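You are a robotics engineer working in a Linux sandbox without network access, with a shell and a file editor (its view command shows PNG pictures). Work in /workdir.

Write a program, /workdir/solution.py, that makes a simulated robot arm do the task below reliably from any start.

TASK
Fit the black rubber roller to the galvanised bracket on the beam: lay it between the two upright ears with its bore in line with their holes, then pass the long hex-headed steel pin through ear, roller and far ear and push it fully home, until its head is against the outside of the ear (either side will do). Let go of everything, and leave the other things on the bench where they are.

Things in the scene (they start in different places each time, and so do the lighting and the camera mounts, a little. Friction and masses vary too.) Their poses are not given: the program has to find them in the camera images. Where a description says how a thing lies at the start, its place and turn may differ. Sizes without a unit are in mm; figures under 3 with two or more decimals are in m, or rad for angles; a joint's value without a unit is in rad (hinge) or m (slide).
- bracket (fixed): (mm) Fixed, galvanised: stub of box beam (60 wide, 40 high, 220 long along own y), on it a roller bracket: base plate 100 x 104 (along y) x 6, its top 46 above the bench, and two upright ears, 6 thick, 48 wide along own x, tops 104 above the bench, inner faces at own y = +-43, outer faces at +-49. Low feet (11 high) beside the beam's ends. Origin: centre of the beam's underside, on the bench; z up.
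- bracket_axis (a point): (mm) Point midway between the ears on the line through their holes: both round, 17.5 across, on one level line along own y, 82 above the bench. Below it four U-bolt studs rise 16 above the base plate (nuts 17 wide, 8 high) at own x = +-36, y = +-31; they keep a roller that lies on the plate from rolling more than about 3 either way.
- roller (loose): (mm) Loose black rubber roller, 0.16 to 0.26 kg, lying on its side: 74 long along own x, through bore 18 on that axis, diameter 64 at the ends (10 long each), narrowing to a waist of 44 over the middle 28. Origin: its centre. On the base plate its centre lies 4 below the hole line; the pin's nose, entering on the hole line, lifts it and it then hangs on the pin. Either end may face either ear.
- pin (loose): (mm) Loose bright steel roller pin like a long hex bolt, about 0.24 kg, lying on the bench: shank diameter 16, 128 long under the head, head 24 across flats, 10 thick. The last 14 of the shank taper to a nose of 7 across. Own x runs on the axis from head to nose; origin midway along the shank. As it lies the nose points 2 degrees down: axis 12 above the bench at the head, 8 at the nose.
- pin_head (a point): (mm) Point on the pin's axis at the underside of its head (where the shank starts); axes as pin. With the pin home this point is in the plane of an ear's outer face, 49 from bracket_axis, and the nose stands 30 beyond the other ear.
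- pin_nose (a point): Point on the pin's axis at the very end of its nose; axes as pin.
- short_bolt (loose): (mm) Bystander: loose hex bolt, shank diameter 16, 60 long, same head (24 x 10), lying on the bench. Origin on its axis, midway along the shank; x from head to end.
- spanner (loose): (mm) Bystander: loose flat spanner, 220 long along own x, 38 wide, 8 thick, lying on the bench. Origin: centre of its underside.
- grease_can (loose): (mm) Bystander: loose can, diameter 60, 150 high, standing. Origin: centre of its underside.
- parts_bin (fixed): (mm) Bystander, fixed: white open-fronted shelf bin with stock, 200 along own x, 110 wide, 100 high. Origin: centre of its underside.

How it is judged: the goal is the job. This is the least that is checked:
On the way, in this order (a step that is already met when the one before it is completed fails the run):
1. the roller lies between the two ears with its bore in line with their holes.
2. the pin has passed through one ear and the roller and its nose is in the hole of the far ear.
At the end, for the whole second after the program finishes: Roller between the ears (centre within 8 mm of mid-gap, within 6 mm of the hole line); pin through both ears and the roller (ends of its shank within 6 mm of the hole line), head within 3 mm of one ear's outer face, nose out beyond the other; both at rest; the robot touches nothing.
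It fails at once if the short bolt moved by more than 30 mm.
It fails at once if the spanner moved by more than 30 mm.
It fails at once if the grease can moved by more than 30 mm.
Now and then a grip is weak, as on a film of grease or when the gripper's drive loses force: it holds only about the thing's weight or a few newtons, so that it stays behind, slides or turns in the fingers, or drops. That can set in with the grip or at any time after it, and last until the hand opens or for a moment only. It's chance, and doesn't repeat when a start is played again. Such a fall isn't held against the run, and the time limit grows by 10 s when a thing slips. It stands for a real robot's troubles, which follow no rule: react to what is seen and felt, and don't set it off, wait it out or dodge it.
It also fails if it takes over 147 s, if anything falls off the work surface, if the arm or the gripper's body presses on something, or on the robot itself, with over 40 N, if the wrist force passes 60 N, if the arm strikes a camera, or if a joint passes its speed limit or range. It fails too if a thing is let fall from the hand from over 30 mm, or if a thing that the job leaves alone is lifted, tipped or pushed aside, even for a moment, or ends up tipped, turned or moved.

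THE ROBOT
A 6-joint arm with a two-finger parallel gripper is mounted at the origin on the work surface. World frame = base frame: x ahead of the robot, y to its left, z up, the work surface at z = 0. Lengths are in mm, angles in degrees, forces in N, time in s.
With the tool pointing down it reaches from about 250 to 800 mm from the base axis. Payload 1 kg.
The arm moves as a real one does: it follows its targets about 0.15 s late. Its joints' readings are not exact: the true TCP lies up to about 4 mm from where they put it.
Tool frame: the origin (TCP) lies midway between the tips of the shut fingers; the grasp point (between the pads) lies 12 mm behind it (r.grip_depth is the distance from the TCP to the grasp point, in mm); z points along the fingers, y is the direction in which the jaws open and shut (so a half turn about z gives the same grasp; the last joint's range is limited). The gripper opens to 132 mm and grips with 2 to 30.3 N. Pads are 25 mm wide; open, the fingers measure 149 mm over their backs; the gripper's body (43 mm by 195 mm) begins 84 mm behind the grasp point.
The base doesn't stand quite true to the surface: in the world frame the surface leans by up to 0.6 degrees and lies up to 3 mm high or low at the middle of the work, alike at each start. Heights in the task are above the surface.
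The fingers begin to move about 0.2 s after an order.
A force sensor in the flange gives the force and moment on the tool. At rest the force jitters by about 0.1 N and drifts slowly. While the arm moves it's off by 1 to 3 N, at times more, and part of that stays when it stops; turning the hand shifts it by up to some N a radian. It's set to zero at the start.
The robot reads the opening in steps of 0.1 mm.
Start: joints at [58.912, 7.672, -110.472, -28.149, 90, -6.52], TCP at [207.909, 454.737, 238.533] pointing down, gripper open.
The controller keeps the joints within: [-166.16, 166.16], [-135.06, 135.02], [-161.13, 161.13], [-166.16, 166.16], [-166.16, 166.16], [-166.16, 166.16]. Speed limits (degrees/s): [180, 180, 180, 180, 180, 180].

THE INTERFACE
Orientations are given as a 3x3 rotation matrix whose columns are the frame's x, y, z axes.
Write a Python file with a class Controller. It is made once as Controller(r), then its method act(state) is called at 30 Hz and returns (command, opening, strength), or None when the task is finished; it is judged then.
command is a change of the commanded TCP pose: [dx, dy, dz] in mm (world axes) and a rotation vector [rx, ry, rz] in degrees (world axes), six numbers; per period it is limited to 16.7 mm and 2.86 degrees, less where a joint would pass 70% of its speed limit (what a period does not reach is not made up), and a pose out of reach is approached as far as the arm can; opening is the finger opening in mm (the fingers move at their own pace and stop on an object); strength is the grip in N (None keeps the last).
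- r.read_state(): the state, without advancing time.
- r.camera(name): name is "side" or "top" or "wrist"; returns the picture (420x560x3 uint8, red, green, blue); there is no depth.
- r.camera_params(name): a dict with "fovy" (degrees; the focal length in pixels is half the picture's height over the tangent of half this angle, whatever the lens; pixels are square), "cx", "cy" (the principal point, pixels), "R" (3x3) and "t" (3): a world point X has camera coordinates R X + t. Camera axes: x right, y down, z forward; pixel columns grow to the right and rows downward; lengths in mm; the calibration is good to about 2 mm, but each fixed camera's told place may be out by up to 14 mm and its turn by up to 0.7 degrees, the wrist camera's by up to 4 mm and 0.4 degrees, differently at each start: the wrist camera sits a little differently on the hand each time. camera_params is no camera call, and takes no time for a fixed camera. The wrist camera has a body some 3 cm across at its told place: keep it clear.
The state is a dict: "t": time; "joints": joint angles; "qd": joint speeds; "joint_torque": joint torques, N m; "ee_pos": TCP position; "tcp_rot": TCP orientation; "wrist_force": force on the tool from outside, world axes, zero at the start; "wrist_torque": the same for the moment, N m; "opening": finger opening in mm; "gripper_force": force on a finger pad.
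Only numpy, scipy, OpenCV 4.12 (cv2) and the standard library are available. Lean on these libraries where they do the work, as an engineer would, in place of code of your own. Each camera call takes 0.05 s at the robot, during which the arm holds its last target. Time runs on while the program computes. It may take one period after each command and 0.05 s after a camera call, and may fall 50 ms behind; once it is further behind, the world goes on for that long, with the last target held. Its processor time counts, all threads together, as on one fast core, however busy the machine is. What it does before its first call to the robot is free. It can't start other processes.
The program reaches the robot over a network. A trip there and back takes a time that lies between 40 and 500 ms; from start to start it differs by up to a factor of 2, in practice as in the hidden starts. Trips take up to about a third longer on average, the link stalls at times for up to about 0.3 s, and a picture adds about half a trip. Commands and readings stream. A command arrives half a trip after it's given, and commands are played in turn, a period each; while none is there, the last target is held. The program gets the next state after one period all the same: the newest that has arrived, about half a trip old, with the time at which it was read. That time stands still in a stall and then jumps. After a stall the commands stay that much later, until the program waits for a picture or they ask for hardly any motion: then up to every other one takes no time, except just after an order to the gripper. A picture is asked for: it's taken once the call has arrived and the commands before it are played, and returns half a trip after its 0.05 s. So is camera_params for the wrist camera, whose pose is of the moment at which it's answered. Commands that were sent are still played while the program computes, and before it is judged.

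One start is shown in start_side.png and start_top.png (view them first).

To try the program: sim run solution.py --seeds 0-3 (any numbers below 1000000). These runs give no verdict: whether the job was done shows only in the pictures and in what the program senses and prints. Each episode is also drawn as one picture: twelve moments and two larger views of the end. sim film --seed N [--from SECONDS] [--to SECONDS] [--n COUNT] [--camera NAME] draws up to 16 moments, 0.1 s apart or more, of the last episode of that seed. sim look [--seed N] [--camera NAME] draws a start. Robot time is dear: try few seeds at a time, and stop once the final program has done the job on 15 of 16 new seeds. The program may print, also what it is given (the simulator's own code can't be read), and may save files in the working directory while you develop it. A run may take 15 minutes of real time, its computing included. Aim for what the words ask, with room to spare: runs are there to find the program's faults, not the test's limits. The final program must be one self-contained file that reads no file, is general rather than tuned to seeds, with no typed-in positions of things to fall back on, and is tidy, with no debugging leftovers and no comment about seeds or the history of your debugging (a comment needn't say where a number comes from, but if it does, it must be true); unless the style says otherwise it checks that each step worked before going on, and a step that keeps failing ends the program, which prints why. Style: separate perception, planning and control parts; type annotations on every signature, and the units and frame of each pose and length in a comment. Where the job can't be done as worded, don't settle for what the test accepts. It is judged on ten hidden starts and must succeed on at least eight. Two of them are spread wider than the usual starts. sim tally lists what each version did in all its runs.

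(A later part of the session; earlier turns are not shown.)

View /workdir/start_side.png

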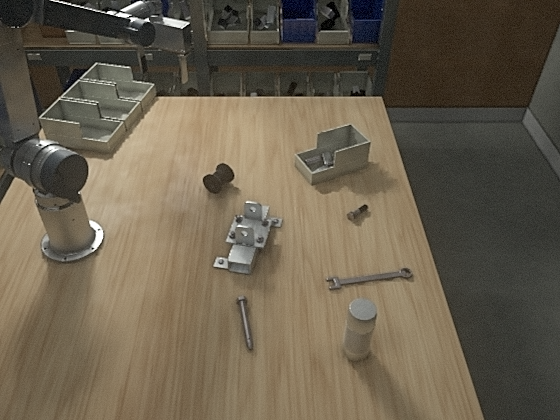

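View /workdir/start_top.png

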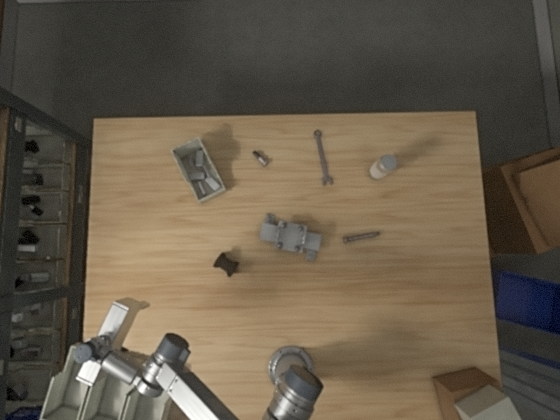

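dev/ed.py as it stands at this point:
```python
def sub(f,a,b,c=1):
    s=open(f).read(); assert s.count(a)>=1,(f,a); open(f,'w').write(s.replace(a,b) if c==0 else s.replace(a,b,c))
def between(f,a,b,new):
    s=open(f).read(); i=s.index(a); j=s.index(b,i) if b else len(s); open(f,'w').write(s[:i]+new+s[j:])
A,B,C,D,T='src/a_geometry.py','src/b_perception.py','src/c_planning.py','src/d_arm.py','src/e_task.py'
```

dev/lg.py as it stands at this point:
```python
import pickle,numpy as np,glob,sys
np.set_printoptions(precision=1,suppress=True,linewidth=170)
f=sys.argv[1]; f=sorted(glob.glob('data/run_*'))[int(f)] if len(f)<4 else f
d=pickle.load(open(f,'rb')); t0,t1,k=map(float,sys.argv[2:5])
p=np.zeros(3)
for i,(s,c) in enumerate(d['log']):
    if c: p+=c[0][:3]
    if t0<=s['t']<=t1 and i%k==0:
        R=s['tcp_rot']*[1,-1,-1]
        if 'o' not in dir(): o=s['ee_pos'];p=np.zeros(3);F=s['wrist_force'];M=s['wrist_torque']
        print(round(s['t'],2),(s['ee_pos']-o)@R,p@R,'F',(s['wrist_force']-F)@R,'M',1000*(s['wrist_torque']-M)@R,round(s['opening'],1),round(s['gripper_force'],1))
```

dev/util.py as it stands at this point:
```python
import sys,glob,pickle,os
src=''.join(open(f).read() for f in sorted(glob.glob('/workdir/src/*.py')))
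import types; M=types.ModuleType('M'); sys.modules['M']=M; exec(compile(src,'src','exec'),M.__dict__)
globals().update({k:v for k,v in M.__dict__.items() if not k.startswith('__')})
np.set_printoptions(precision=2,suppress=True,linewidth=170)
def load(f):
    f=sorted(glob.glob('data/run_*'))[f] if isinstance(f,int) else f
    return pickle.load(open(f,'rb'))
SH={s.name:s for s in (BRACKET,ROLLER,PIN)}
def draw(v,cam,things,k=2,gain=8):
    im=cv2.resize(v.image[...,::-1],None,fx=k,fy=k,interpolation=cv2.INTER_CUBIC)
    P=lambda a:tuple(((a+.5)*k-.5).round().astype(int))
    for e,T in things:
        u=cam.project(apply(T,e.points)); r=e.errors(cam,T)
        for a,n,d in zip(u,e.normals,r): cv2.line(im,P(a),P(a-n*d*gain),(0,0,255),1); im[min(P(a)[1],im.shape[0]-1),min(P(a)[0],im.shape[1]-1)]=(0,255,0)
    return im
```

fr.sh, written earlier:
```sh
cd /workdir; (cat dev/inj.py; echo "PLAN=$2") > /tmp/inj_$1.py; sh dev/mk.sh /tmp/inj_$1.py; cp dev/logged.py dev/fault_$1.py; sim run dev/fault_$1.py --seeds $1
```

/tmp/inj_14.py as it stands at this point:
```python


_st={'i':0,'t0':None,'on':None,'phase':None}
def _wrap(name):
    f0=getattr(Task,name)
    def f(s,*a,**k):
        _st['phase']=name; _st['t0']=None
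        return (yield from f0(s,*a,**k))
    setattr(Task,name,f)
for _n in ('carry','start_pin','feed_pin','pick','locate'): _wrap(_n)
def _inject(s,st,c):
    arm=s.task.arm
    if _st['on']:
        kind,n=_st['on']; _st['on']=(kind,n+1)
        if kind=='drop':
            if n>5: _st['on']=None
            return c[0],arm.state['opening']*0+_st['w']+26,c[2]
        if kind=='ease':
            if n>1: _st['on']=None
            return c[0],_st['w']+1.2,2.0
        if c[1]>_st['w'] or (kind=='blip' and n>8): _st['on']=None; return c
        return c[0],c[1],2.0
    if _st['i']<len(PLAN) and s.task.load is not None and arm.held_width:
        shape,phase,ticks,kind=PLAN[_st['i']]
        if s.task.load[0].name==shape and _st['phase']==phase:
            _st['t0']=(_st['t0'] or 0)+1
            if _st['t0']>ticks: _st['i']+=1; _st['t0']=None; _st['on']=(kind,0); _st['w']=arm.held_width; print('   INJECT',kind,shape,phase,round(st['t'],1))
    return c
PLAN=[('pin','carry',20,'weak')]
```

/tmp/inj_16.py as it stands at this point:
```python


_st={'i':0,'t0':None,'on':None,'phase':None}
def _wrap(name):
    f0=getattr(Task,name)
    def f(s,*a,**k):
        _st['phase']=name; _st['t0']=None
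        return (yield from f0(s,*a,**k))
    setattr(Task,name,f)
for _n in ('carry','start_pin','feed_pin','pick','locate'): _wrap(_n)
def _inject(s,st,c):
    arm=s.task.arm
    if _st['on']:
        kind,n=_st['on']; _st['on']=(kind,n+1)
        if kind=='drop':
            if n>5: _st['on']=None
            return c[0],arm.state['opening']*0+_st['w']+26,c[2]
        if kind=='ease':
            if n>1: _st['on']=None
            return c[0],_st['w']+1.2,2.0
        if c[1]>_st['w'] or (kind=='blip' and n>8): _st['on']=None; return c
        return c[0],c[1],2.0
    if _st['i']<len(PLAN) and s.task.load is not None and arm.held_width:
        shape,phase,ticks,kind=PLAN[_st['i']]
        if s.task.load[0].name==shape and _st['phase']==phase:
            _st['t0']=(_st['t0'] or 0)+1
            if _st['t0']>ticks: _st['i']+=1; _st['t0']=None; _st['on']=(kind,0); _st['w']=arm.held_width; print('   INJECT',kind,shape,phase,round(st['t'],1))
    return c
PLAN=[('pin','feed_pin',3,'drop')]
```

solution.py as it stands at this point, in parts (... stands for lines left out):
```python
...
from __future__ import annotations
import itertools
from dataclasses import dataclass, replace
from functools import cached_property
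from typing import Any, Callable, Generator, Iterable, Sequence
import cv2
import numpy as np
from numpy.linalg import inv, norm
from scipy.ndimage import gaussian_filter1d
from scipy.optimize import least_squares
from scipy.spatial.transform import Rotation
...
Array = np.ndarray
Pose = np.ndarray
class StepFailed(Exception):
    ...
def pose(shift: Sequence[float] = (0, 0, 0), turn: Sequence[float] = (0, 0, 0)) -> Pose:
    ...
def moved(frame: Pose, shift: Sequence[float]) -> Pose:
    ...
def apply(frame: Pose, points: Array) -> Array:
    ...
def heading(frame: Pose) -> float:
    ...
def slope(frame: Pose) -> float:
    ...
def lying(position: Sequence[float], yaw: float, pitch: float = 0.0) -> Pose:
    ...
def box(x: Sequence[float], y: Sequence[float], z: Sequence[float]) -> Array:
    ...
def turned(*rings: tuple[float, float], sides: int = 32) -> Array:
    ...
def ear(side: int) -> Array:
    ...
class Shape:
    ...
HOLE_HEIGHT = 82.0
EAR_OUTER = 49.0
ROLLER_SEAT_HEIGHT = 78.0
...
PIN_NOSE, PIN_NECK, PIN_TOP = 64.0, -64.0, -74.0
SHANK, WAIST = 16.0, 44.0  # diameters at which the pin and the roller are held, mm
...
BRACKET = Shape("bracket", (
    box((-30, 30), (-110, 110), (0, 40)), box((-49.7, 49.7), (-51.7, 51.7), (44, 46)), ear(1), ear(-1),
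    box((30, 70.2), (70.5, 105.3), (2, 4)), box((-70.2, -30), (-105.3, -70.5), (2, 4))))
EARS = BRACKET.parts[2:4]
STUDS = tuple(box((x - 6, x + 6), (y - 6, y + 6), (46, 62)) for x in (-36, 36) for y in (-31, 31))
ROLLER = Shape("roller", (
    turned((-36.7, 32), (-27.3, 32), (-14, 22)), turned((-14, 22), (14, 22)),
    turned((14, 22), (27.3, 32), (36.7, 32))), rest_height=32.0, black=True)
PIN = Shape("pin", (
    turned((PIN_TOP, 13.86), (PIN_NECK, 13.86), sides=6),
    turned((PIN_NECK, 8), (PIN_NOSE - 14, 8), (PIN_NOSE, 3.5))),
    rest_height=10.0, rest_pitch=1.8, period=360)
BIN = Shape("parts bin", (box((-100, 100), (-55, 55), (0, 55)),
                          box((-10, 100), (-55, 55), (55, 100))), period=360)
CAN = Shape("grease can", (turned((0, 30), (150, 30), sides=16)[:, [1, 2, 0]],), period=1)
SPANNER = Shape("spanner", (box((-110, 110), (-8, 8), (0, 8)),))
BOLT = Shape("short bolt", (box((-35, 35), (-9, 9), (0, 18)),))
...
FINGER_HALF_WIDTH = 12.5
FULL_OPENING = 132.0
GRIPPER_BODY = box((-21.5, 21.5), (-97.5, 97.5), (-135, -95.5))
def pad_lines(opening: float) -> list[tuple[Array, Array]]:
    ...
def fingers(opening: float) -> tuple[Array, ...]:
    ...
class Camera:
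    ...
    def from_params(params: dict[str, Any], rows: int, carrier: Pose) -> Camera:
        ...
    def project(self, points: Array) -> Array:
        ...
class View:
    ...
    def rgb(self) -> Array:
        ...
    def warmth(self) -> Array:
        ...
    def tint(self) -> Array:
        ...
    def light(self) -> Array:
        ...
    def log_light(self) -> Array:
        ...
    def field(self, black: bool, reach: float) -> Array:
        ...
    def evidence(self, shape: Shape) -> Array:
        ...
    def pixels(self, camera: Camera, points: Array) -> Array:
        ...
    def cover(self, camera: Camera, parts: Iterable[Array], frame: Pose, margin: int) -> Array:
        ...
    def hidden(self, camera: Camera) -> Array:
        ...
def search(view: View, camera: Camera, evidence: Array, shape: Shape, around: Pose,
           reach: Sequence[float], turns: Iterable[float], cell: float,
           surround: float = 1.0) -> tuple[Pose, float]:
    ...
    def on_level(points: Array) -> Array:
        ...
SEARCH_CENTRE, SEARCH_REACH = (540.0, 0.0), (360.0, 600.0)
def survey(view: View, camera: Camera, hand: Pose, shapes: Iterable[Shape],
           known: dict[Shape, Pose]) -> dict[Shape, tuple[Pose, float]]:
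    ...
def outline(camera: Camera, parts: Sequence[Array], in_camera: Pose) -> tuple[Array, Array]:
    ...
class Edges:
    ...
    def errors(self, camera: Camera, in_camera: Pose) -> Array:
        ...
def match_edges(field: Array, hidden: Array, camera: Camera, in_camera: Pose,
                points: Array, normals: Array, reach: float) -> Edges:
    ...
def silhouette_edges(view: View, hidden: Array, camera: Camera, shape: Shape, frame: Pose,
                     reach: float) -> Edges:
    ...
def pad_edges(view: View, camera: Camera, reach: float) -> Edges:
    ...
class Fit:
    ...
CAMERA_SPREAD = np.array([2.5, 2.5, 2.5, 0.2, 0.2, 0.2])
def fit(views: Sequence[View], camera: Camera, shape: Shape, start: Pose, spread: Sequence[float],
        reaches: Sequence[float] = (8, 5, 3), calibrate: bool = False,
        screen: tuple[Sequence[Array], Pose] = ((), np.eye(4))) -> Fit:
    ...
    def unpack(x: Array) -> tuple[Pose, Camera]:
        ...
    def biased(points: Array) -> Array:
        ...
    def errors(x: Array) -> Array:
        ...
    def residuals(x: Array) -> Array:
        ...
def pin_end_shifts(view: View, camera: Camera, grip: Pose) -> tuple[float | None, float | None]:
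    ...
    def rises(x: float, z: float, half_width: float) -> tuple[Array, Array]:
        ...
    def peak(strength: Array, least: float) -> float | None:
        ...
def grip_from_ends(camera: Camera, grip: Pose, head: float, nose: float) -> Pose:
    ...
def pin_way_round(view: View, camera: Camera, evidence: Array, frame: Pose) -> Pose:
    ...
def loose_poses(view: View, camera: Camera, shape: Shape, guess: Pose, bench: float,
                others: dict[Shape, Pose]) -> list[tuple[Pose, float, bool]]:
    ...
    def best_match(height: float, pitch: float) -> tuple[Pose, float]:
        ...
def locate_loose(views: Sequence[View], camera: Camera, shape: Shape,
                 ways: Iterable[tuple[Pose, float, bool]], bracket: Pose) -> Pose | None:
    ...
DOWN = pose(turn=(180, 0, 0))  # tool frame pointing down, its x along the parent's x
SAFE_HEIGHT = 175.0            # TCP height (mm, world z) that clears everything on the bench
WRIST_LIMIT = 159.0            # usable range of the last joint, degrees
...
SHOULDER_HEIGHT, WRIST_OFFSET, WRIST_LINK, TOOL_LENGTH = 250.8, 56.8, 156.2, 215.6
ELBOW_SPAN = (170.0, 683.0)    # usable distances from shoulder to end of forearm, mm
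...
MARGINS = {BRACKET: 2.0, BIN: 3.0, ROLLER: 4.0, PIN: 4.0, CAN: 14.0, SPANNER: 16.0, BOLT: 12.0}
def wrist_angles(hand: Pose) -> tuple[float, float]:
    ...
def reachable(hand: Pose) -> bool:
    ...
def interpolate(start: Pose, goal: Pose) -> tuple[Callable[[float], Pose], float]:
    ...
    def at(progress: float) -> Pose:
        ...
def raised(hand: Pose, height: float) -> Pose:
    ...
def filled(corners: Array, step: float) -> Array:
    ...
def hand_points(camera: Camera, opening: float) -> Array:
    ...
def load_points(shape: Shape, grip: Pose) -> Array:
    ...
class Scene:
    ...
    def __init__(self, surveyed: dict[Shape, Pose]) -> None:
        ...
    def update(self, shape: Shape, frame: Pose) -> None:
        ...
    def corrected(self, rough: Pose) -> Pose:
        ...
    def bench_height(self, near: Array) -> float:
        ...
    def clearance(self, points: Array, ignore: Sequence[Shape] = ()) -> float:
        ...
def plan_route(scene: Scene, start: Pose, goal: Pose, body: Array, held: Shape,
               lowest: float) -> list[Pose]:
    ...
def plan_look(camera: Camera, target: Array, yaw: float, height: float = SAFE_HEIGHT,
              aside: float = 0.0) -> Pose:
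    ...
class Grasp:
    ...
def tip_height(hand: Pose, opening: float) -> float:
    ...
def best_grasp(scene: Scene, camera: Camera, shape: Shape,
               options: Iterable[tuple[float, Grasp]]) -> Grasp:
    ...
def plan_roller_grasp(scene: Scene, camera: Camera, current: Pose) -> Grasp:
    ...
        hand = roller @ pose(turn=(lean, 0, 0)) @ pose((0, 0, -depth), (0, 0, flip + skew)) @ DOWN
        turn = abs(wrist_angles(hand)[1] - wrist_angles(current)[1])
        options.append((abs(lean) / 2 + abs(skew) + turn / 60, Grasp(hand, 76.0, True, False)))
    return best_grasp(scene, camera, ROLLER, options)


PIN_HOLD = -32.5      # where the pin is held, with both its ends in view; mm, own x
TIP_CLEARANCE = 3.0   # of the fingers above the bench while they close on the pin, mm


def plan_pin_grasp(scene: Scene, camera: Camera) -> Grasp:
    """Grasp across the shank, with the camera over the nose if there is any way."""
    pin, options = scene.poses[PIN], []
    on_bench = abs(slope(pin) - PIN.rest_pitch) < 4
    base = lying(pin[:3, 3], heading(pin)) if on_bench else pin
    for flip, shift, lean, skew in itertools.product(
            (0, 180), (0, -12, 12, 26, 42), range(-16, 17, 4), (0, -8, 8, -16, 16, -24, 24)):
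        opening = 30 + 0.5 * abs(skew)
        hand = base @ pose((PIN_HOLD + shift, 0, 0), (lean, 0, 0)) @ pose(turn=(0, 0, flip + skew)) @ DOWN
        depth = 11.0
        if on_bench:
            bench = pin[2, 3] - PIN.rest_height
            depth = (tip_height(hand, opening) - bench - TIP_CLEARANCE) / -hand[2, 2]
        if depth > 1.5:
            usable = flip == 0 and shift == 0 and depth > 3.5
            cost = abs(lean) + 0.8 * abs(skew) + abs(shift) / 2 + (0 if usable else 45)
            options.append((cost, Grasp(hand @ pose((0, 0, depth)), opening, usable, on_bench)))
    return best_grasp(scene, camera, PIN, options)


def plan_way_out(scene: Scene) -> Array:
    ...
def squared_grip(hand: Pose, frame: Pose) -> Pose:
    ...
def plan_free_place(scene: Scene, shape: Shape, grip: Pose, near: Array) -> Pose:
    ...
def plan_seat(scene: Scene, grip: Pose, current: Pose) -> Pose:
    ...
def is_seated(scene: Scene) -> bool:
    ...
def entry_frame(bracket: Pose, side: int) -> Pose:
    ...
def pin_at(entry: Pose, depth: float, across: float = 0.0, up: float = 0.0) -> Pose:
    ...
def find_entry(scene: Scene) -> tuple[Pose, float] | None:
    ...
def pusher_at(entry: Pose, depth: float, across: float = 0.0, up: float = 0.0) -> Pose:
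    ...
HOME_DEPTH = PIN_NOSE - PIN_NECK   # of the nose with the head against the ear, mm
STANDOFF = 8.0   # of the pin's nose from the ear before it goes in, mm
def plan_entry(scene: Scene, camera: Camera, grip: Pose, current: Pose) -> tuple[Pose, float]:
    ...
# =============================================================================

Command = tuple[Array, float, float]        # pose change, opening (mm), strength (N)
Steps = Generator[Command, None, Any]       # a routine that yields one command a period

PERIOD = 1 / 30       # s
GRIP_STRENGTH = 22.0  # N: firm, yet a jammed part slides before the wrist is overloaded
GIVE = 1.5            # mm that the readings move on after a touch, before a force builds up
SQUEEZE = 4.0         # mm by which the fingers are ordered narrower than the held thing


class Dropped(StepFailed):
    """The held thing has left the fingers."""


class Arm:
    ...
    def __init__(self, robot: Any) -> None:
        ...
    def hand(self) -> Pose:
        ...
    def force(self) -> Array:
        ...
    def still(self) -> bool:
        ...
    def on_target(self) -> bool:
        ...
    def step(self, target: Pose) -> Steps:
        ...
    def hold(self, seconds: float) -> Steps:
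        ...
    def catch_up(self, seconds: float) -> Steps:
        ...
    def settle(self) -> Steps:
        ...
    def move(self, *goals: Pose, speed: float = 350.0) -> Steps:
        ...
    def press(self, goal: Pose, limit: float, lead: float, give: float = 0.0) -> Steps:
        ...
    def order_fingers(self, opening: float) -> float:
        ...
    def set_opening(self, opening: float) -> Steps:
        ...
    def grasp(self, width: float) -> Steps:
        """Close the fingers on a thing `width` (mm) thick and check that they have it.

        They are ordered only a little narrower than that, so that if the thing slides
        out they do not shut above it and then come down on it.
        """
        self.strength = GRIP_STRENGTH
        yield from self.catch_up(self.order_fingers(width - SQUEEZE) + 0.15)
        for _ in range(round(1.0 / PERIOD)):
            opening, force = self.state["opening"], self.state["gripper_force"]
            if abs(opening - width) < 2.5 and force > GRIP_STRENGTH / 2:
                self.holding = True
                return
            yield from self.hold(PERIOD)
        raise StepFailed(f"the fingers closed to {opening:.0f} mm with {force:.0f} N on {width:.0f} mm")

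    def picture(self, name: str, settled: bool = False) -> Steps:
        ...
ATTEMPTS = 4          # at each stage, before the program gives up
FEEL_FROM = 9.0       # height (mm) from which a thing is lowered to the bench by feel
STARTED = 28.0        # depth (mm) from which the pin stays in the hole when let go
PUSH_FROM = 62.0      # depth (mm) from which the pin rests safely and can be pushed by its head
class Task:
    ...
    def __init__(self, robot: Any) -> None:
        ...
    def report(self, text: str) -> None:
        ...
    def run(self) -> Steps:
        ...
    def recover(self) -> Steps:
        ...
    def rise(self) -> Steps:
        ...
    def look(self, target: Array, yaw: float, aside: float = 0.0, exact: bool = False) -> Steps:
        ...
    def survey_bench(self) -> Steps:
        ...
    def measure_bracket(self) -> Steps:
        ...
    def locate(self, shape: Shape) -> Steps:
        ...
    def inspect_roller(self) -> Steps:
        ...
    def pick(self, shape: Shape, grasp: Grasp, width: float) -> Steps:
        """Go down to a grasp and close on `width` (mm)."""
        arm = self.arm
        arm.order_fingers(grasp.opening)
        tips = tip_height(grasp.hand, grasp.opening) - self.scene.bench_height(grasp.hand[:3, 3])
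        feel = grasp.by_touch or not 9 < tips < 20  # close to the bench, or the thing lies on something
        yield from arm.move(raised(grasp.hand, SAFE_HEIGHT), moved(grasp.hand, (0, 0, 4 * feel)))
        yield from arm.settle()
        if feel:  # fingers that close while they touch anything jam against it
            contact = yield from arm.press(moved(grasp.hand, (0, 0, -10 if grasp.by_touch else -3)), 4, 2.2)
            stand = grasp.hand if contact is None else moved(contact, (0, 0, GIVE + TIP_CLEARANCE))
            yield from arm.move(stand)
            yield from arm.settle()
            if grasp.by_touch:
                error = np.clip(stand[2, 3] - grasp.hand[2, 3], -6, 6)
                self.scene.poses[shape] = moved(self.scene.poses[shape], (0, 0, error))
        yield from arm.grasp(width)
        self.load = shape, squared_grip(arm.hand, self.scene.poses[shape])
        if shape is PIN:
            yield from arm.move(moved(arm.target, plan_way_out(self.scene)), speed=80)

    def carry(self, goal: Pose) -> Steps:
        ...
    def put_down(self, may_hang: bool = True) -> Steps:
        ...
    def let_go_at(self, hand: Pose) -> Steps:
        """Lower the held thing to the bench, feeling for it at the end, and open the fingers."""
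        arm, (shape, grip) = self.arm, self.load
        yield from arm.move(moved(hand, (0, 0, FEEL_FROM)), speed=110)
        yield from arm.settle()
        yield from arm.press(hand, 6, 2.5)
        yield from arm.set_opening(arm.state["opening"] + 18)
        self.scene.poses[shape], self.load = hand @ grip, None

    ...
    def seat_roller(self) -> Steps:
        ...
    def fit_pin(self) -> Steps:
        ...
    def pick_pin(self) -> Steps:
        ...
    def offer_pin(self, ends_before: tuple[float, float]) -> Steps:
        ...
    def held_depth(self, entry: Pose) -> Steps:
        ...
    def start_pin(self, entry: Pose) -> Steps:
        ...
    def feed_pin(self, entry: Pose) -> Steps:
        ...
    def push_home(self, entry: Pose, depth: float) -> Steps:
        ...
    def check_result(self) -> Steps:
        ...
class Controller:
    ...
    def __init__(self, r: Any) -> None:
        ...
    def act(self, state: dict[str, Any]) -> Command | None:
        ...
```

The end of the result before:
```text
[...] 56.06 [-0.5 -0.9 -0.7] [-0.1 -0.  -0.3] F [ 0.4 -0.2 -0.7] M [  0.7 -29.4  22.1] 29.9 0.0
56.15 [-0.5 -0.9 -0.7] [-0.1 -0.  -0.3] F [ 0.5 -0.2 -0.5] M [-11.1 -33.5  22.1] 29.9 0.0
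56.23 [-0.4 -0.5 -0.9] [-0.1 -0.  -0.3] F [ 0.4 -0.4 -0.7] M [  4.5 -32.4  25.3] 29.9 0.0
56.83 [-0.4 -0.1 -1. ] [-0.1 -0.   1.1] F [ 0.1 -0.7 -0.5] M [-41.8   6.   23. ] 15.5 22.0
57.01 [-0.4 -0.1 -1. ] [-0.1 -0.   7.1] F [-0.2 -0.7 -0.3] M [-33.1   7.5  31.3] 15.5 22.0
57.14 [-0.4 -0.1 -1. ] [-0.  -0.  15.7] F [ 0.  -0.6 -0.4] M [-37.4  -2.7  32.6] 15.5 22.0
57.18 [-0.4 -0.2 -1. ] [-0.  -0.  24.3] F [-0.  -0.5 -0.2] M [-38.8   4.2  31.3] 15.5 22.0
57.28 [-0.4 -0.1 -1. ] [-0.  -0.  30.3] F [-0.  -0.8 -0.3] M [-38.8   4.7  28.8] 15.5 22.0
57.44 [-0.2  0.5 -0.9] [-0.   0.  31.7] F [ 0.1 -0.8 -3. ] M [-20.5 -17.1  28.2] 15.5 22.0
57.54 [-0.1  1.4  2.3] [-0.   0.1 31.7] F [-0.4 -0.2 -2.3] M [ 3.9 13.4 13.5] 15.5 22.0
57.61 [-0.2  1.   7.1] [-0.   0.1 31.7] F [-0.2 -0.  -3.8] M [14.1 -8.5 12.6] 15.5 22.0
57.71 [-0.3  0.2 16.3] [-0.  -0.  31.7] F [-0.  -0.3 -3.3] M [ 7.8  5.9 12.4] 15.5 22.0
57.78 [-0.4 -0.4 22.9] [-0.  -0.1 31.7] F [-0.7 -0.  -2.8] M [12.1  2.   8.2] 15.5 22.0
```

```bash
cd /workdir; python3 - <<'E'
import sys;sys.path.insert(0,'dev')
from ed import *
sub(T,"-10 if grasp.by_touch else -3)), 4, 2.2)","-10 if grasp.by_touch else -3)), 3, 1.2)")
sub(T,"arm.press(hand, 6, 2.5)","arm.press(hand, 6, 2)")
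sub(T,"GIVE + TIP_CLEARANCE","TIP_CLEARANCE")
sub(D,'''GIVE = 1.5            # mm that the readings move on after a touch, before a force builds up
''','')
sub(C,"TIP_CLEARANCE = 3.0 ","TIP_CLEARANCE = 3.5 ")
between(D,"        yield from self.catch_up(self.order_fingers(width - SQUEEZE) + 0.15)","        raise StepFailed(f\"the fingers closed",'''        for again in (False, True):
            if again:  # they are on the thing, but too weakly: take hold afresh
                yield from self.set_opening(width + 10)
            yield from self.catch_up(self.order_fingers(width - SQUEEZE) + 0.15)
            for _ in range(round(1.0 / PERIOD)):
                opening, force = self.state["opening"], self.state["gripper_force"]
                if abs(opening - width) < 2.5 and force > GRIP_STRENGTH / 2:
                    self.holding = True
                    return
                yield from self.hold(PERIOD)
            if abs(opening - width) >= 2.5:
                break
''')
E
sh dev/fr.sh 14 "[('pin','carry',20,'weak')]" > /tmp/o14 2>&1;  sh dev/fr.sh 17 "[('pin','feed_pin',3,'drop')]" >/tmp/o17 2>&1; cat /tmp/o14 /tmp/o17
```

```text
seed 14: stopped at 147.01 s: out of time (147.01 s, 1.76 s of it while the program computed)
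  peaks (forces smoothed over 0.04 s; joint_speed as a share of its limit): {'wrist_N': 19.31, 'joint_speed': 0.47}
  printed:
          fit bracket 3 [630.17 -67.53  -3.66] moved [-1.18  0.78 -3.66] yaw 14.9 pitch 0.3 sup 0.99
          fit roller 2 [457.07 374.64  23.97] moved [ 3.22 -0.3  -4.37] yaw 105.5 pitch 0.1 sup 0.89
          fit roller 1 [630.48 -67.55 142.41] moved [-0.33  0.03  0.27] yaw 104.9 pitch 0.4 sup 1.00
          press 28.7-30.5 gf 22 hit off goal [0.08 0.09 4.02] F [-1.7 -3.2  5.5]
          fit roller 1 [631.34 -67.55  73.6 ] moved [-0.28 -0.75 -0.73] yaw 105.0 pitch -0.1 sup 0.77
     33.7 s  roller seated
          fit pin 2 [ 560.4  -234.45    7.66] moved [1.43 0.61 1.78] yaw 100.0 pitch 1.8 sup 0.89
          press 43.0-46.5 gf 2 hit off goal [-0.25  0.15  8.16] F [2.6 2.2 3.9]
          ends [-0.3, -1.8] grip [32.9  -0.   -6.49]
       INJECT weak pin carry 51.1
          ends [None, None] grip [32.9  -0.   -6.49]
     53.4 s  fitting the pin failed: the pin has slipped in the fingers
     53.4 s  emptying the hand failed: it slipped out of the fingers
          fit pin 2 [ 708.26 -207.12    6.96] moved [ 4.11  0.81 -0.23] yaw 151.7 pitch 1.8 sup 0.94
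          press 60.8-64.6 gf 3 hit off goal [-0.18  0.01  7.64] F [5.3 2.1 6.6]
     66.9 s  fitting the pin failed: the arm did not reach its target
          fit pin 2 [ 708.54 -206.84    5.95] moved [ 3.06  0.12 -1.38] yaw 151.5 pitch 1.7 sup 0.93
          press 75.1-77.8 gf 2 hit off goal [0.56 0.64 8.65] F [3.  0.9 4.3]
          ends [-5.4, None] grip [31.76 -0.   -2.31]
          ends [-7.7, None] grip [31.76 -0.   -2.31]
     85.8 s  fitting the pin failed: the pin has slipped in the fingers
          press 92.9-101.8 gf 11 free off goal [-0.53 -0.1   1.3 ] F [-0.8 -0.9 -0.5]
          fit pin 2 [ 547.97 -325.23    8.61] moved [1.9  0.32 1.33] yaw -31.5 pitch 1.7 sup 0.91
          press 109.9-122.6 gf 4 hit off goal [-0.34 -0.03  7.68] F [-4.7 -0.3  6.8]
          ends [0.4, -0.6] grip [32.89 -0.   -5.58]
          ends [0.8, -0.5] grip [32.89 -0.   -5.58]
          press 132.6-137.1 gf 22 free off goal [-0.26  0.32  0.46] F [-0.5 -0.3 -0.2] [-1.5  2.   1.7] [-1.8  1.9  2.4] [-1.9  2.1  2.8]
          ends [0.7, None] grip [32.81 -0.   -4.9 ]
          press 138.3-143.8 gf 22 free off goal [-0.37  0.57  0.87] F [-2.   2.3  3. ] [-2.3  2.2  3.6] [-3.5  1.4  3.8] [-4.4  1.4  3.4]
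          ends [0.2, None] grip [32.81 -0.   -4.9 ]
    saved data/run_216461205.pkl
seed 14 drawn, picture: /workdir/pics/film_25_14.png
1 run
seed 17: ran (113.15 s, 1.78 s of it while the program computed)
  peaks (forces smoothed over 0.04 s; joint_speed as a share of its limit): {'wrist_N': 36.33, 'joint_speed': 0.43}
  printed:
          fit bracket 3 [586.92  -1.97  -3.83] moved [ 0.05 -1.97 -3.83] yaw -4.8 pitch 0.4 sup 0.99
          fit roller 2 [459.5  248.11  25.81] moved [ 1.85  2.02 -2.36] yaw 62.2 pitch 0.1 sup 0.96
          fit roller 1 [587.41  -0.97 141.78] moved [ 0.5  -0.13 -0.35] yaw 85.2 pitch 0.7 sup 1.00
          press 26.0-27.7 gf 22 hit off goal [ 0.   -0.01  3.77] F [ 0.  -5.2  7.1]
          fit roller 1 [587.54  -1.68  73.23] moved [ 0.14 -0.11 -0.93] yaw 85.1 pitch 0.1 sup 0.90
     31.0 s  roller seated
          fit pin 2 [ 404.06 -258.01    6.55] moved [2.22 0.56 1.1 ] yaw -132.6 pitch 1.8 sup 0.80
          press 38.0-40.4 gf 4 hit off goal [ 0.11 -0.69  9.76] F [ 0.5 -4.6  7.1]
          ends [3.0, 1.5] grip [32.4  -0.   -6.94]
          ends [3.1, 1.6] grip [32.4  -0.   -6.94]
          press 51.9-56.1 gf 22 free off goal [-0.16  0.34 -0.13] F [-1.   0.1  0.5] [-1.4 -0.1  2. ] [-2.3 -0.1  2.9] [-2.6 -0.   3.2]
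          ends [0.6, None] grip [34.5 -0.  -6.1]
       INJECT drop pin feed_pin 57.4
     58.6 s  fitting the pin failed: it slipped out of the fingers
          fit pin 2 [ 592.07 -107.02    6.11] moved [ 2.09 -1.84  0.06] yaw 78.8 pitch 1.8 sup 0.28
          fit pin 2 [580.41 -89.53  69.8 ] moved [-18.79   7.26  -2.09] yaw 84.3 pitch -24.2 sup 0.51
          fit pin 2 [579.59 -92.9   70.09] moved [31.76  5.75 35.18] yaw 85.0 pitch -27.5 sup 0.52
          fit pin 2 [580.53 -89.61  61.14] moved [-12.78  10.06  30.31] yaw 84.2 pitch -19.5 sup 0.53
          fit pin 2 [580.25 -90.16  69.86] moved [-6.31  4.79 23.81] yaw 84.5 pitch -24.9 sup 0.55
          press 67.1-70.7 gf 0 free off goal [0.03 0.31 0.37] F [-0.3 -0.2  0.4]
     74.0 s  fitting the pin failed: it slipped out of the fingers
          fit pin 2 [ 589.39 -103.85    5.82] moved [ 1.98 -0.22 -0.22] yaw 84.3 pitch 1.8 sup 0.26
          fit pin 2 [581.11 -88.83  66.72] moved [-17.95   7.78  -5.37] yaw 83.3 pitch -22.2 sup 0.51
          fit pin 2 [580.08 -91.72  64.47] moved [27.33  5.06 30.39] yaw 84.6 pitch -23.7 sup 0.59
          fit pin 2 [580.56 -88.82  64.29] moved [-13.21   8.35  33.82] yaw 84.1 pitch -21.0 sup 0.62
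          fit pin 2 [580.41 -89.93  68.59] moved [-6.04  4.61 22.54] yaw 84.1 pitch -24.4 sup 0.65
          press 82.4-86.0 gf 0 free off goal [0.08 0.27 0.37] F [ 0.5  0.1 -0.3]
          press 90.3-96.8 gf 22 free off goal [-0.29  0.33 -0.55] F [-3.3 -0.2 -0.2] [-2.8 -0.7 -2.9] [-2.9 -0.8 -3.8] [-3.5 -0.6 -5.6]
          ends [1.5, None] grip [ 32.78  -0.   -11.62]
          press 101.7-108.7 gf 7 hit off goal [-9.5   0.17  0.01] F [-2.2 -0.2 -0.4] [-4.7  0.2 -0. ] [-5.9 -1.1  0.3] [-15.1  -0.8  -1.1]
    109.0 s  pin home: its head was felt -0.5 mm from where it belongs
          fit roller 1 [588.     3.63  74.74] moved [ 5.46 -0.11  0.59] yaw 85.4 pitch 0.1 sup 0.85
    111.5 s  done
    saved data/run_216618352.pkl
seed 17 drawn, picture: /workdir/pics/film_26_17.png
1 run
```

```bash
cd /workdir; python3 dev/lg.py data/run_216461205.pkl 63.8 67.5 4; echo;  python3 dev/lg.py data/run_216461205.pkl 108.5 116 8; echo;  python3 dev/lg.py data/run_216461205.pkl 91.5 97 8; python3 - <<'E'
import sys;sys.path.insert(0,'dev')
from util import *
d=load('data/run_216461205.pkl')
p=d['log'][0][0]['ee_pos'].copy(); last=0
for s,c in d['log']:
    if np.abs(s['qd']).max()<.1 and s['t']>last+2.5 and c and not np.any(c[0]): last=s['t']; print(round(s['t'],1),s['ee_pos'],s['ee_pos']-p,s['joints'])
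    if c: p+=c[0][:3]
E
```

View /workdir/pics/film_25_14.png

```text
63.88 [0. 0. 0.] [0. 0. 0.] F [0. 0. 0.] M [0. 0. 0.] 37.9 0.0
63.98 [ 0.  -0.  -0.2] [-0.  -0.  -0.3] F [ 0.   0.  -0.2] M [ 2.8  1.8 -4.5] 37.9 0.0
64.12 [-0.   0.  -0.6] [-0.  -0.  -0.6] F [-0.1  0.1  0.1] M [-3.6 -5.4  3.2] 37.9 0.0
64.29 [-0.   0.  -0.8] [-0.  -0.  -0.9] F [-0.3  0.  -0.2] M [ 1.2 -6.8 -1. ] 37.9 0.0
64.31 [-0.   0.  -0.9] [-0.  -0.  -0.9] F [-0.4  0.  -0.3] M [ 5.8 -2.6  0.6] 37.9 0.0
64.44 [-0.1 -0.  -0.9] [-0. -0. -1.] F [1.8 0.9 2.5] M [ 231.3 -457.9  -47.8] 37.9 1.2
64.68 [-0.1 -0.  -1. ] [-0.2 -0.   3.1] F [6.8 2.7 7.5] M [  693.3 -1470.3  -180.9] 38.1 3.7
64.79 [-0.1 -0.  -1. ] [-0.2 -0.   3.7] F [8.4 3.1 8.7] M [  833.  -1764.6  -219.3] 38.1 4.4
64.92 [-0.1 -0.  -1. ] [-0.2 -0.   3.7] F [9.4 3.5 9.5] M [  902.5 -1907.7  -240.8] 38.1 4.8
65.08 [-0.1 -0.  -1. ] [-0.2 -0.   3.7] F [ 9.8  3.7 10.1] M [  967.  -2028.7  -260.9] 38.1 5.1
65.67 [-0.1  0.  -1. ] [-0.2 -0.   4.2] F [4.6 1.8 6.9] M [  492.3 -1039.4  -127.3] 38.1 3.6
65.78 [-0. -0. -1.] [-0.2 -0.1  7.2] F [4.8 1.7 7.2] M [  488.2 -1039.2  -128.3] 38.1 3.6
65.9 [-0.1  0.  -1. ] [-0.2 -0.1  7.2] F [4.9 1.8 7.1] M [  490.2 -1030.9  -126.7] 38.1 3.6
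66.02 [-0.1 -0.  -1. ] [-0.2 -0.1  7.2] F [4.9 1.7 6.9] M [  498.9 -1038.3  -132.1] 38.1 3.6
66.66 [-1.1 -0.4  6.1] [-0.2 -0.1  7.2] F [ 0.   0.3 -1.1] M [-17.6  -8.8  -3.6] 37.9 0.0
66.78 [-1.1 -0.5  6.5] [0.5 0.2 4.8] F [-0.5  0.  -0.9] M [-7.4 -3.5  1.4] 37.9 0.0
66.92 [-0.7 -0.2  6.1] [0.8 0.3 3.4] F [-0.   0.2 -0.8] M [-16.2  -8.7  -2.1] 37.9 0.0
67.03 [-0.4 -0.2  5.9] [0.8 0.3 3.4] F [-0.2  0.2 -0.6] M [-9.4 -5.6  1.6] 37.9 0.0
67.12 [-0.4 -0.1  5.9] [0.8 0.3 3.4] F [-0.1  0.3 -0.8] M [-12.2  -5.2   5.1] 37.9 0.0

108.67 [0. 0. 0.] [0. 0. 0.] F [0. 0. 0.] M [0. 0. 0.] 30.1 0.0
108.86 [  0.7  -0.  -18.9] [ -0.3   0.  -26.4] F [-0.7  1.7  0.3] M [ 0.1  1.4 -3.8] 29.9 0.0
109.22 [  -0.2    0.  -106.1] [ -0.1   0.  -26.4] F [-0.4  0.9  1. ] M [ 2.  -3.5 -2.6] 29.9 0.0
109.94 [  -1.7    0.1 -168.3] [  0.   -0.  -26.6] F [-1.   0.   0.1] M [ -2.1 -15.8   8.7] 29.9 0.0
110.21 [  -1.1    0.1 -168.4] [  0.   -0.  -26.8] F [-0.5  0.4  0. ] M [ -3.4 -14.    3.8] 29.9 0.0
110.51 [  -1.     0.  -168.4] [  0.   -0.  -26.9] F [-0.6  0.2 -0.1] M [ -6.9 -11.7   5.2] 29.9 0.0
110.77 [  -1.     0.  -168.8] [  0.   -0.  -27.2] F [-0.6  0.5  0.1] M [  5.  -10.    0.6] 29.9 0.0
111.02 [  -1.     0.1 -168.8] [  0.   -0.  -27.3] F [-0.4  0.2  0.3] M [  1.3 -10.3   4.7] 29.9 0.0
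111.22 [  -0.9    0.1 -168.8] [  0.   -0.  -27.3] F [-0.8  0.5  0.2] M [ 4.7 -5.4  1.6] 29.9 0.0
111.57 [  -0.9    0.  -169.3] [  0.   -0.  -27.7] F [-0.5  0.5 -0.1] M [-2.8 -8.9  2.9] 29.9 0.0
111.83 [  -0.9    0.1 -169.3] [  0.   -0.  -27.8] F [-0.4  0.4  0. ] M [ -6.  -11.4   5.4] 29.9 0.0
112.08 [  -0.9    0.  -169.4] [  0.   -0.  -27.8] F [-0.3  0.2 -0.2] M [ -0.5 -13.    2.3] 29.9 0.0
112.33 [  -1.     0.  -169.8] [  0.   -0.  -28.2] F [-0.4  0.1  0. ] M [ 0.8 -2.6  3.1] 29.9 0.0
112.62 [  -1.     0.  -169.8] [  0.   -0.  -28.2] F [-0.6  0.3 -0.2] M [ -2.9 -12.4   9. ] 29.9 0.0
112.88 [  -0.7    0.  -169.7] [  0.   -0.  -28.2] F [-0.4  0.2 -0.4] M [-11.8 -18.    4.6] 29.9 0.0
113.13 [  -0.8    0.  -170.2] [  0.   -0.  -28.6] F [-0.5  0.2 -0.1] M [ -3.7 -11.3   5.7] 29.9 0.0
113.44 [  -0.8    0.  -170.2] [  0.   -0.  -28.6] F [-0.5  0.2 -0.2] M [ -5.  -13.    4.1] 29.9 0.0
113.67 [  -0.8    0.  -170.2] [  0.   -0.  -28.6] F [-0.5  0.2  0.1] M [ -9.3 -11.4   7.4] 29.9 0.0
113.9 [  -0.8    0.  -170.6] [  0.1  -0.  -29. ] F [-0.3  0.6 -0.1] M [ -5.9 -19.1   0.9] 29.9 0.0
114.18 [  -0.8    0.  -170.6] [  0.1  -0.  -29. ] F [-0.4  0.5 -0.1] M [ -7.9 -12.    3.8] 29.9 0.0
114.5 [  -0.9    0.  -170.9] [  0.1  -0.  -29.2] F [-0.5 -0.1 -0.2] M [ -7.2 -14.7   1.4] 29.9 0.0
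114.69 [  -0.9    0.  -171.1] [  0.1  -0.  -29.5] F [-0.5  0.4 -0.1] M [ -5.5 -15.5   5.5] 29.9 0.0
115.04 [  -0.9    0.  -171. ] [  0.1  -0.  -29.5] F [-0.2  0.3 -0.2] M [-8.3 -8.4 -1.1] 29.9 0.0
115.26 [  -0.9    0.  -171.3] [  0.1  -0.  -29.7] F [-0.4  0.1  0.1] M [ -5.2 -12.3   4.7] 29.9 0.0
115.58 [  -0.9    0.  -171.6] [  0.1  -0.  -30. ] F [-0.6  0.   0. ] M [ -5.  -10.    1.6] 29.9 0.0
115.83 [  -0.9    0.  -171.5] [  0.1  -0.  -30. ] F [-0.2  0.1 -0.2] M [ -7.6 -16.4  -1.3] 29.9 0.0

91.68 [0. 0. 0.] [0. 0. 0.] F [0. 0. 0.] M [0. 0. 0.] 15.6 10.9
91.97 [-4.1 -0.2 -8. ] [ -5.1   0.  -12. ] F [-0.5 -0.2  0.4] M [ 12.2 -28.4   8.8] 15.6 10.9
92.14 [-11.8  -0.1 -26.1] [ -5.1  -0.  -12. ] F [-0.9  2.1  0.3] M [  3.2 -11.8  11.7] 15.6 10.9
92.92 [-26.9  -0.1 -62.8] [ -5.1   0.  -12. ] F [0.3 0.5 2.8] M [  82.8 -245.4   43.1] 15.6 11.0
93.21 [-27.3  -0.1 -63.5] [ -5.1   0.  -12.6] F [0.2 0.1 2.5] M [  35.4 -259.3   18.3] 15.7 11.0
93.38 [-27.3  -0.1 -63.5] [ -5.1   0.  -12.6] F [0.4 0.  2.6] M [  34.6 -271.9   20.3] 15.7 11.0
93.64 [-27.3  -0.1 -63.5] [ -5.1   0.  -12.7] F [0.6 0.  2.5] M [  34.  -280.1   18.3] 15.7 11.0
93.98 [-27.5  -0.  -64.4] [ -5.    0.  -13.5] F [-0.5  0.1  2.6] M [  42.6 -108.9   19.4] 15.7 11.0
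94.25 [-27.5  -0.1 -64.4] [ -5.    0.  -13.5] F [0.1 0.1 2.6] M [  34.7 -190.2   14.7] 15.7 11.0
94.54 [-27.6  -0.  -64.9] [ -5.    0.  -13.9] F [-0.6  0.2  2.7] M [ 31.1 -40.1  16.1] 15.7 11.0
94.79 [-27.6  -0.  -65.3] [ -5.    0.  -14.4] F [-0.5  0.4  2.5] M [ 26.5 -44.6  12.2] 15.7 11.0
95.08 [-27.5  -0.  -65.3] [ -5.1   0.  -14.4] F [-0.9  0.4  2.4] M [ 22.  -50.9   9.1] 15.7 11.0
95.34 [-27.7  -0.3 -66.3] [ -5.    0.  -15.4] F [-0.8  0.7  2.7] M [ 79.4 -74.8  32.9] 15.7 11.0
95.59 [-27.7  -0.3 -66.3] [ -5.    0.  -15.4] F [-0.7  0.5  2.5] M [ 71.2 -58.9  28.5] 15.7 11.0
95.86 [-27.7  -0.3 -67. ] [ -5.    0.  -15.9] F [-1.2  0.6  2.6] M [ 49.9 -71.6  32.9] 15.7 11.0
96.13 [-27.7  -0.3 -67.3] [ -5.    0.  -16.4] F [-1.1  0.8  2.4] M [ 44.7 -52.1  25.7] 15.7 11.0
96.38 [-27.6  -0.3 -67.2] [ -5.1   0.  -16.4] F [-0.8  0.3  2.7] M [ 20.1 -68.6  20.2] 15.7 11.0
96.67 [-27.8  -0.2 -68.3] [ -5.    0.  -17.3] F [-1.1  0.4  2.6] M [ 20.6 -48.8  21.4] 15.7 11.0
96.93 [-27.7  -0.3 -68.2] [ -5.1   0.  -17.4] F [-1.2  0.5  2.5] M [ 18.8 -45.6  11.3] 15.7 11.0
16.6 [484.81 385.17 175.37] [82.62 23.31  0.98] [ 33.22  29.62 -92.3  -31.89  89.95 109.22]
20.6 [457.24 374.91   5.4 ] [0.35 0.57 1.04] [  33.91   45.76 -102.81  -58.5    89.82  108.39]
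29.1 [630.19 -66.93  58.07] [0.34 0.41 3.2 ] [-11.23  43.23 -93.29 -46.12  90.09  63.84]
46.7 [ 566.02 -266.74   -0.68] [ 0.27  0.66 -2.32] [ -30.45   49.61  -95.31  -54.95   90.05 -130.48]
64.4 [ 737.01 -222.62   -1.83] [0.37 0.55 2.43] [ -21.05   66.79  -56.13  -32.91   90.04 -156.78]
67.1 [ 737.33 -222.8     5.03] [1.52 0.01 4.85] [ -21.05   66.12  -56.21  -32.39   90.03 -156.8 ]
77.8 [ 736.26 -222.38   -1.89] [0.25 0.23 2.67] [ -21.04   66.71  -56.23  -32.81   90.02 -156.54]
80.3 [ 735.71 -222.18    4.68] [0.38 0.59 0.99] [ -21.04   65.96  -56.48  -32.24   90.02 -156.54]
92.9 [ 522.73 -313.84   18.92] [0.78 0.23 1.69] [-36.33  45.58 -99.21 -54.97  90.01  -5.35]
95.4 [ 521.88 -313.55   15.49] [-0.07  0.51  1.65] [-36.35  45.95 -99.26 -55.25  90.01  -5.35]
98.1 [ 522.25 -313.74   12.04] [0.3  0.29 1.64] [-36.35  46.44 -99.17 -55.71  90.02  -5.35]
100.9 [ 522.14 -313.39    9.02] [0.19 0.63 1.65] [-36.33  46.82 -99.17 -56.05  90.02  -5.35]
110.3 [ 519.71 -307.92    7.43] [0.24 0.68 1.4 ] [ -36.04   46.59 -100.17  -56.77   90.02   -4.51]
113.1 [ 519.93 -308.16    5.65] [0.43 0.46 1.38] [ -36.05   46.86 -100.09  -56.98   90.     -4.51]
115.6 [ 519.79 -308.03    4.23] [0.26 0.61 1.38] [ -36.04   47.03 -100.09  -57.13   90.     -4.51]
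118.4 [ 519.91 -308.07    2.21] [0.34 0.61 1.37] [ -36.04   47.32 -100.04  -57.36   90.02   -4.52]
120.9 [ 520.   -308.13    0.66] [0.39 0.57 1.37] [ -36.05   47.53 -100.    -57.55   90.02   -4.51]
124.2 [ 520.04 -308.13    4.22] [0.57 0.52 1.09] [ -36.04   47.06 -100.09  -57.21   90.02   -4.51]
133.1 [ 668.99 -211.91   72.44] [ 1.89 -5.32  0.97] [ -22.61   50.04  -75.44  -34.14   91.27 -127.52]
137.2 [ 660.79 -181.1    72.42] [0.36 0.55 0.97] [ -20.49   47.86  -79.88  -36.45   91.32 -125.42]
143.9 [ 647.09 -130.78   72.88] [0.36 0.56 0.94] [ -16.81   44.71  -86.21  -39.72   91.38 -121.74]
```

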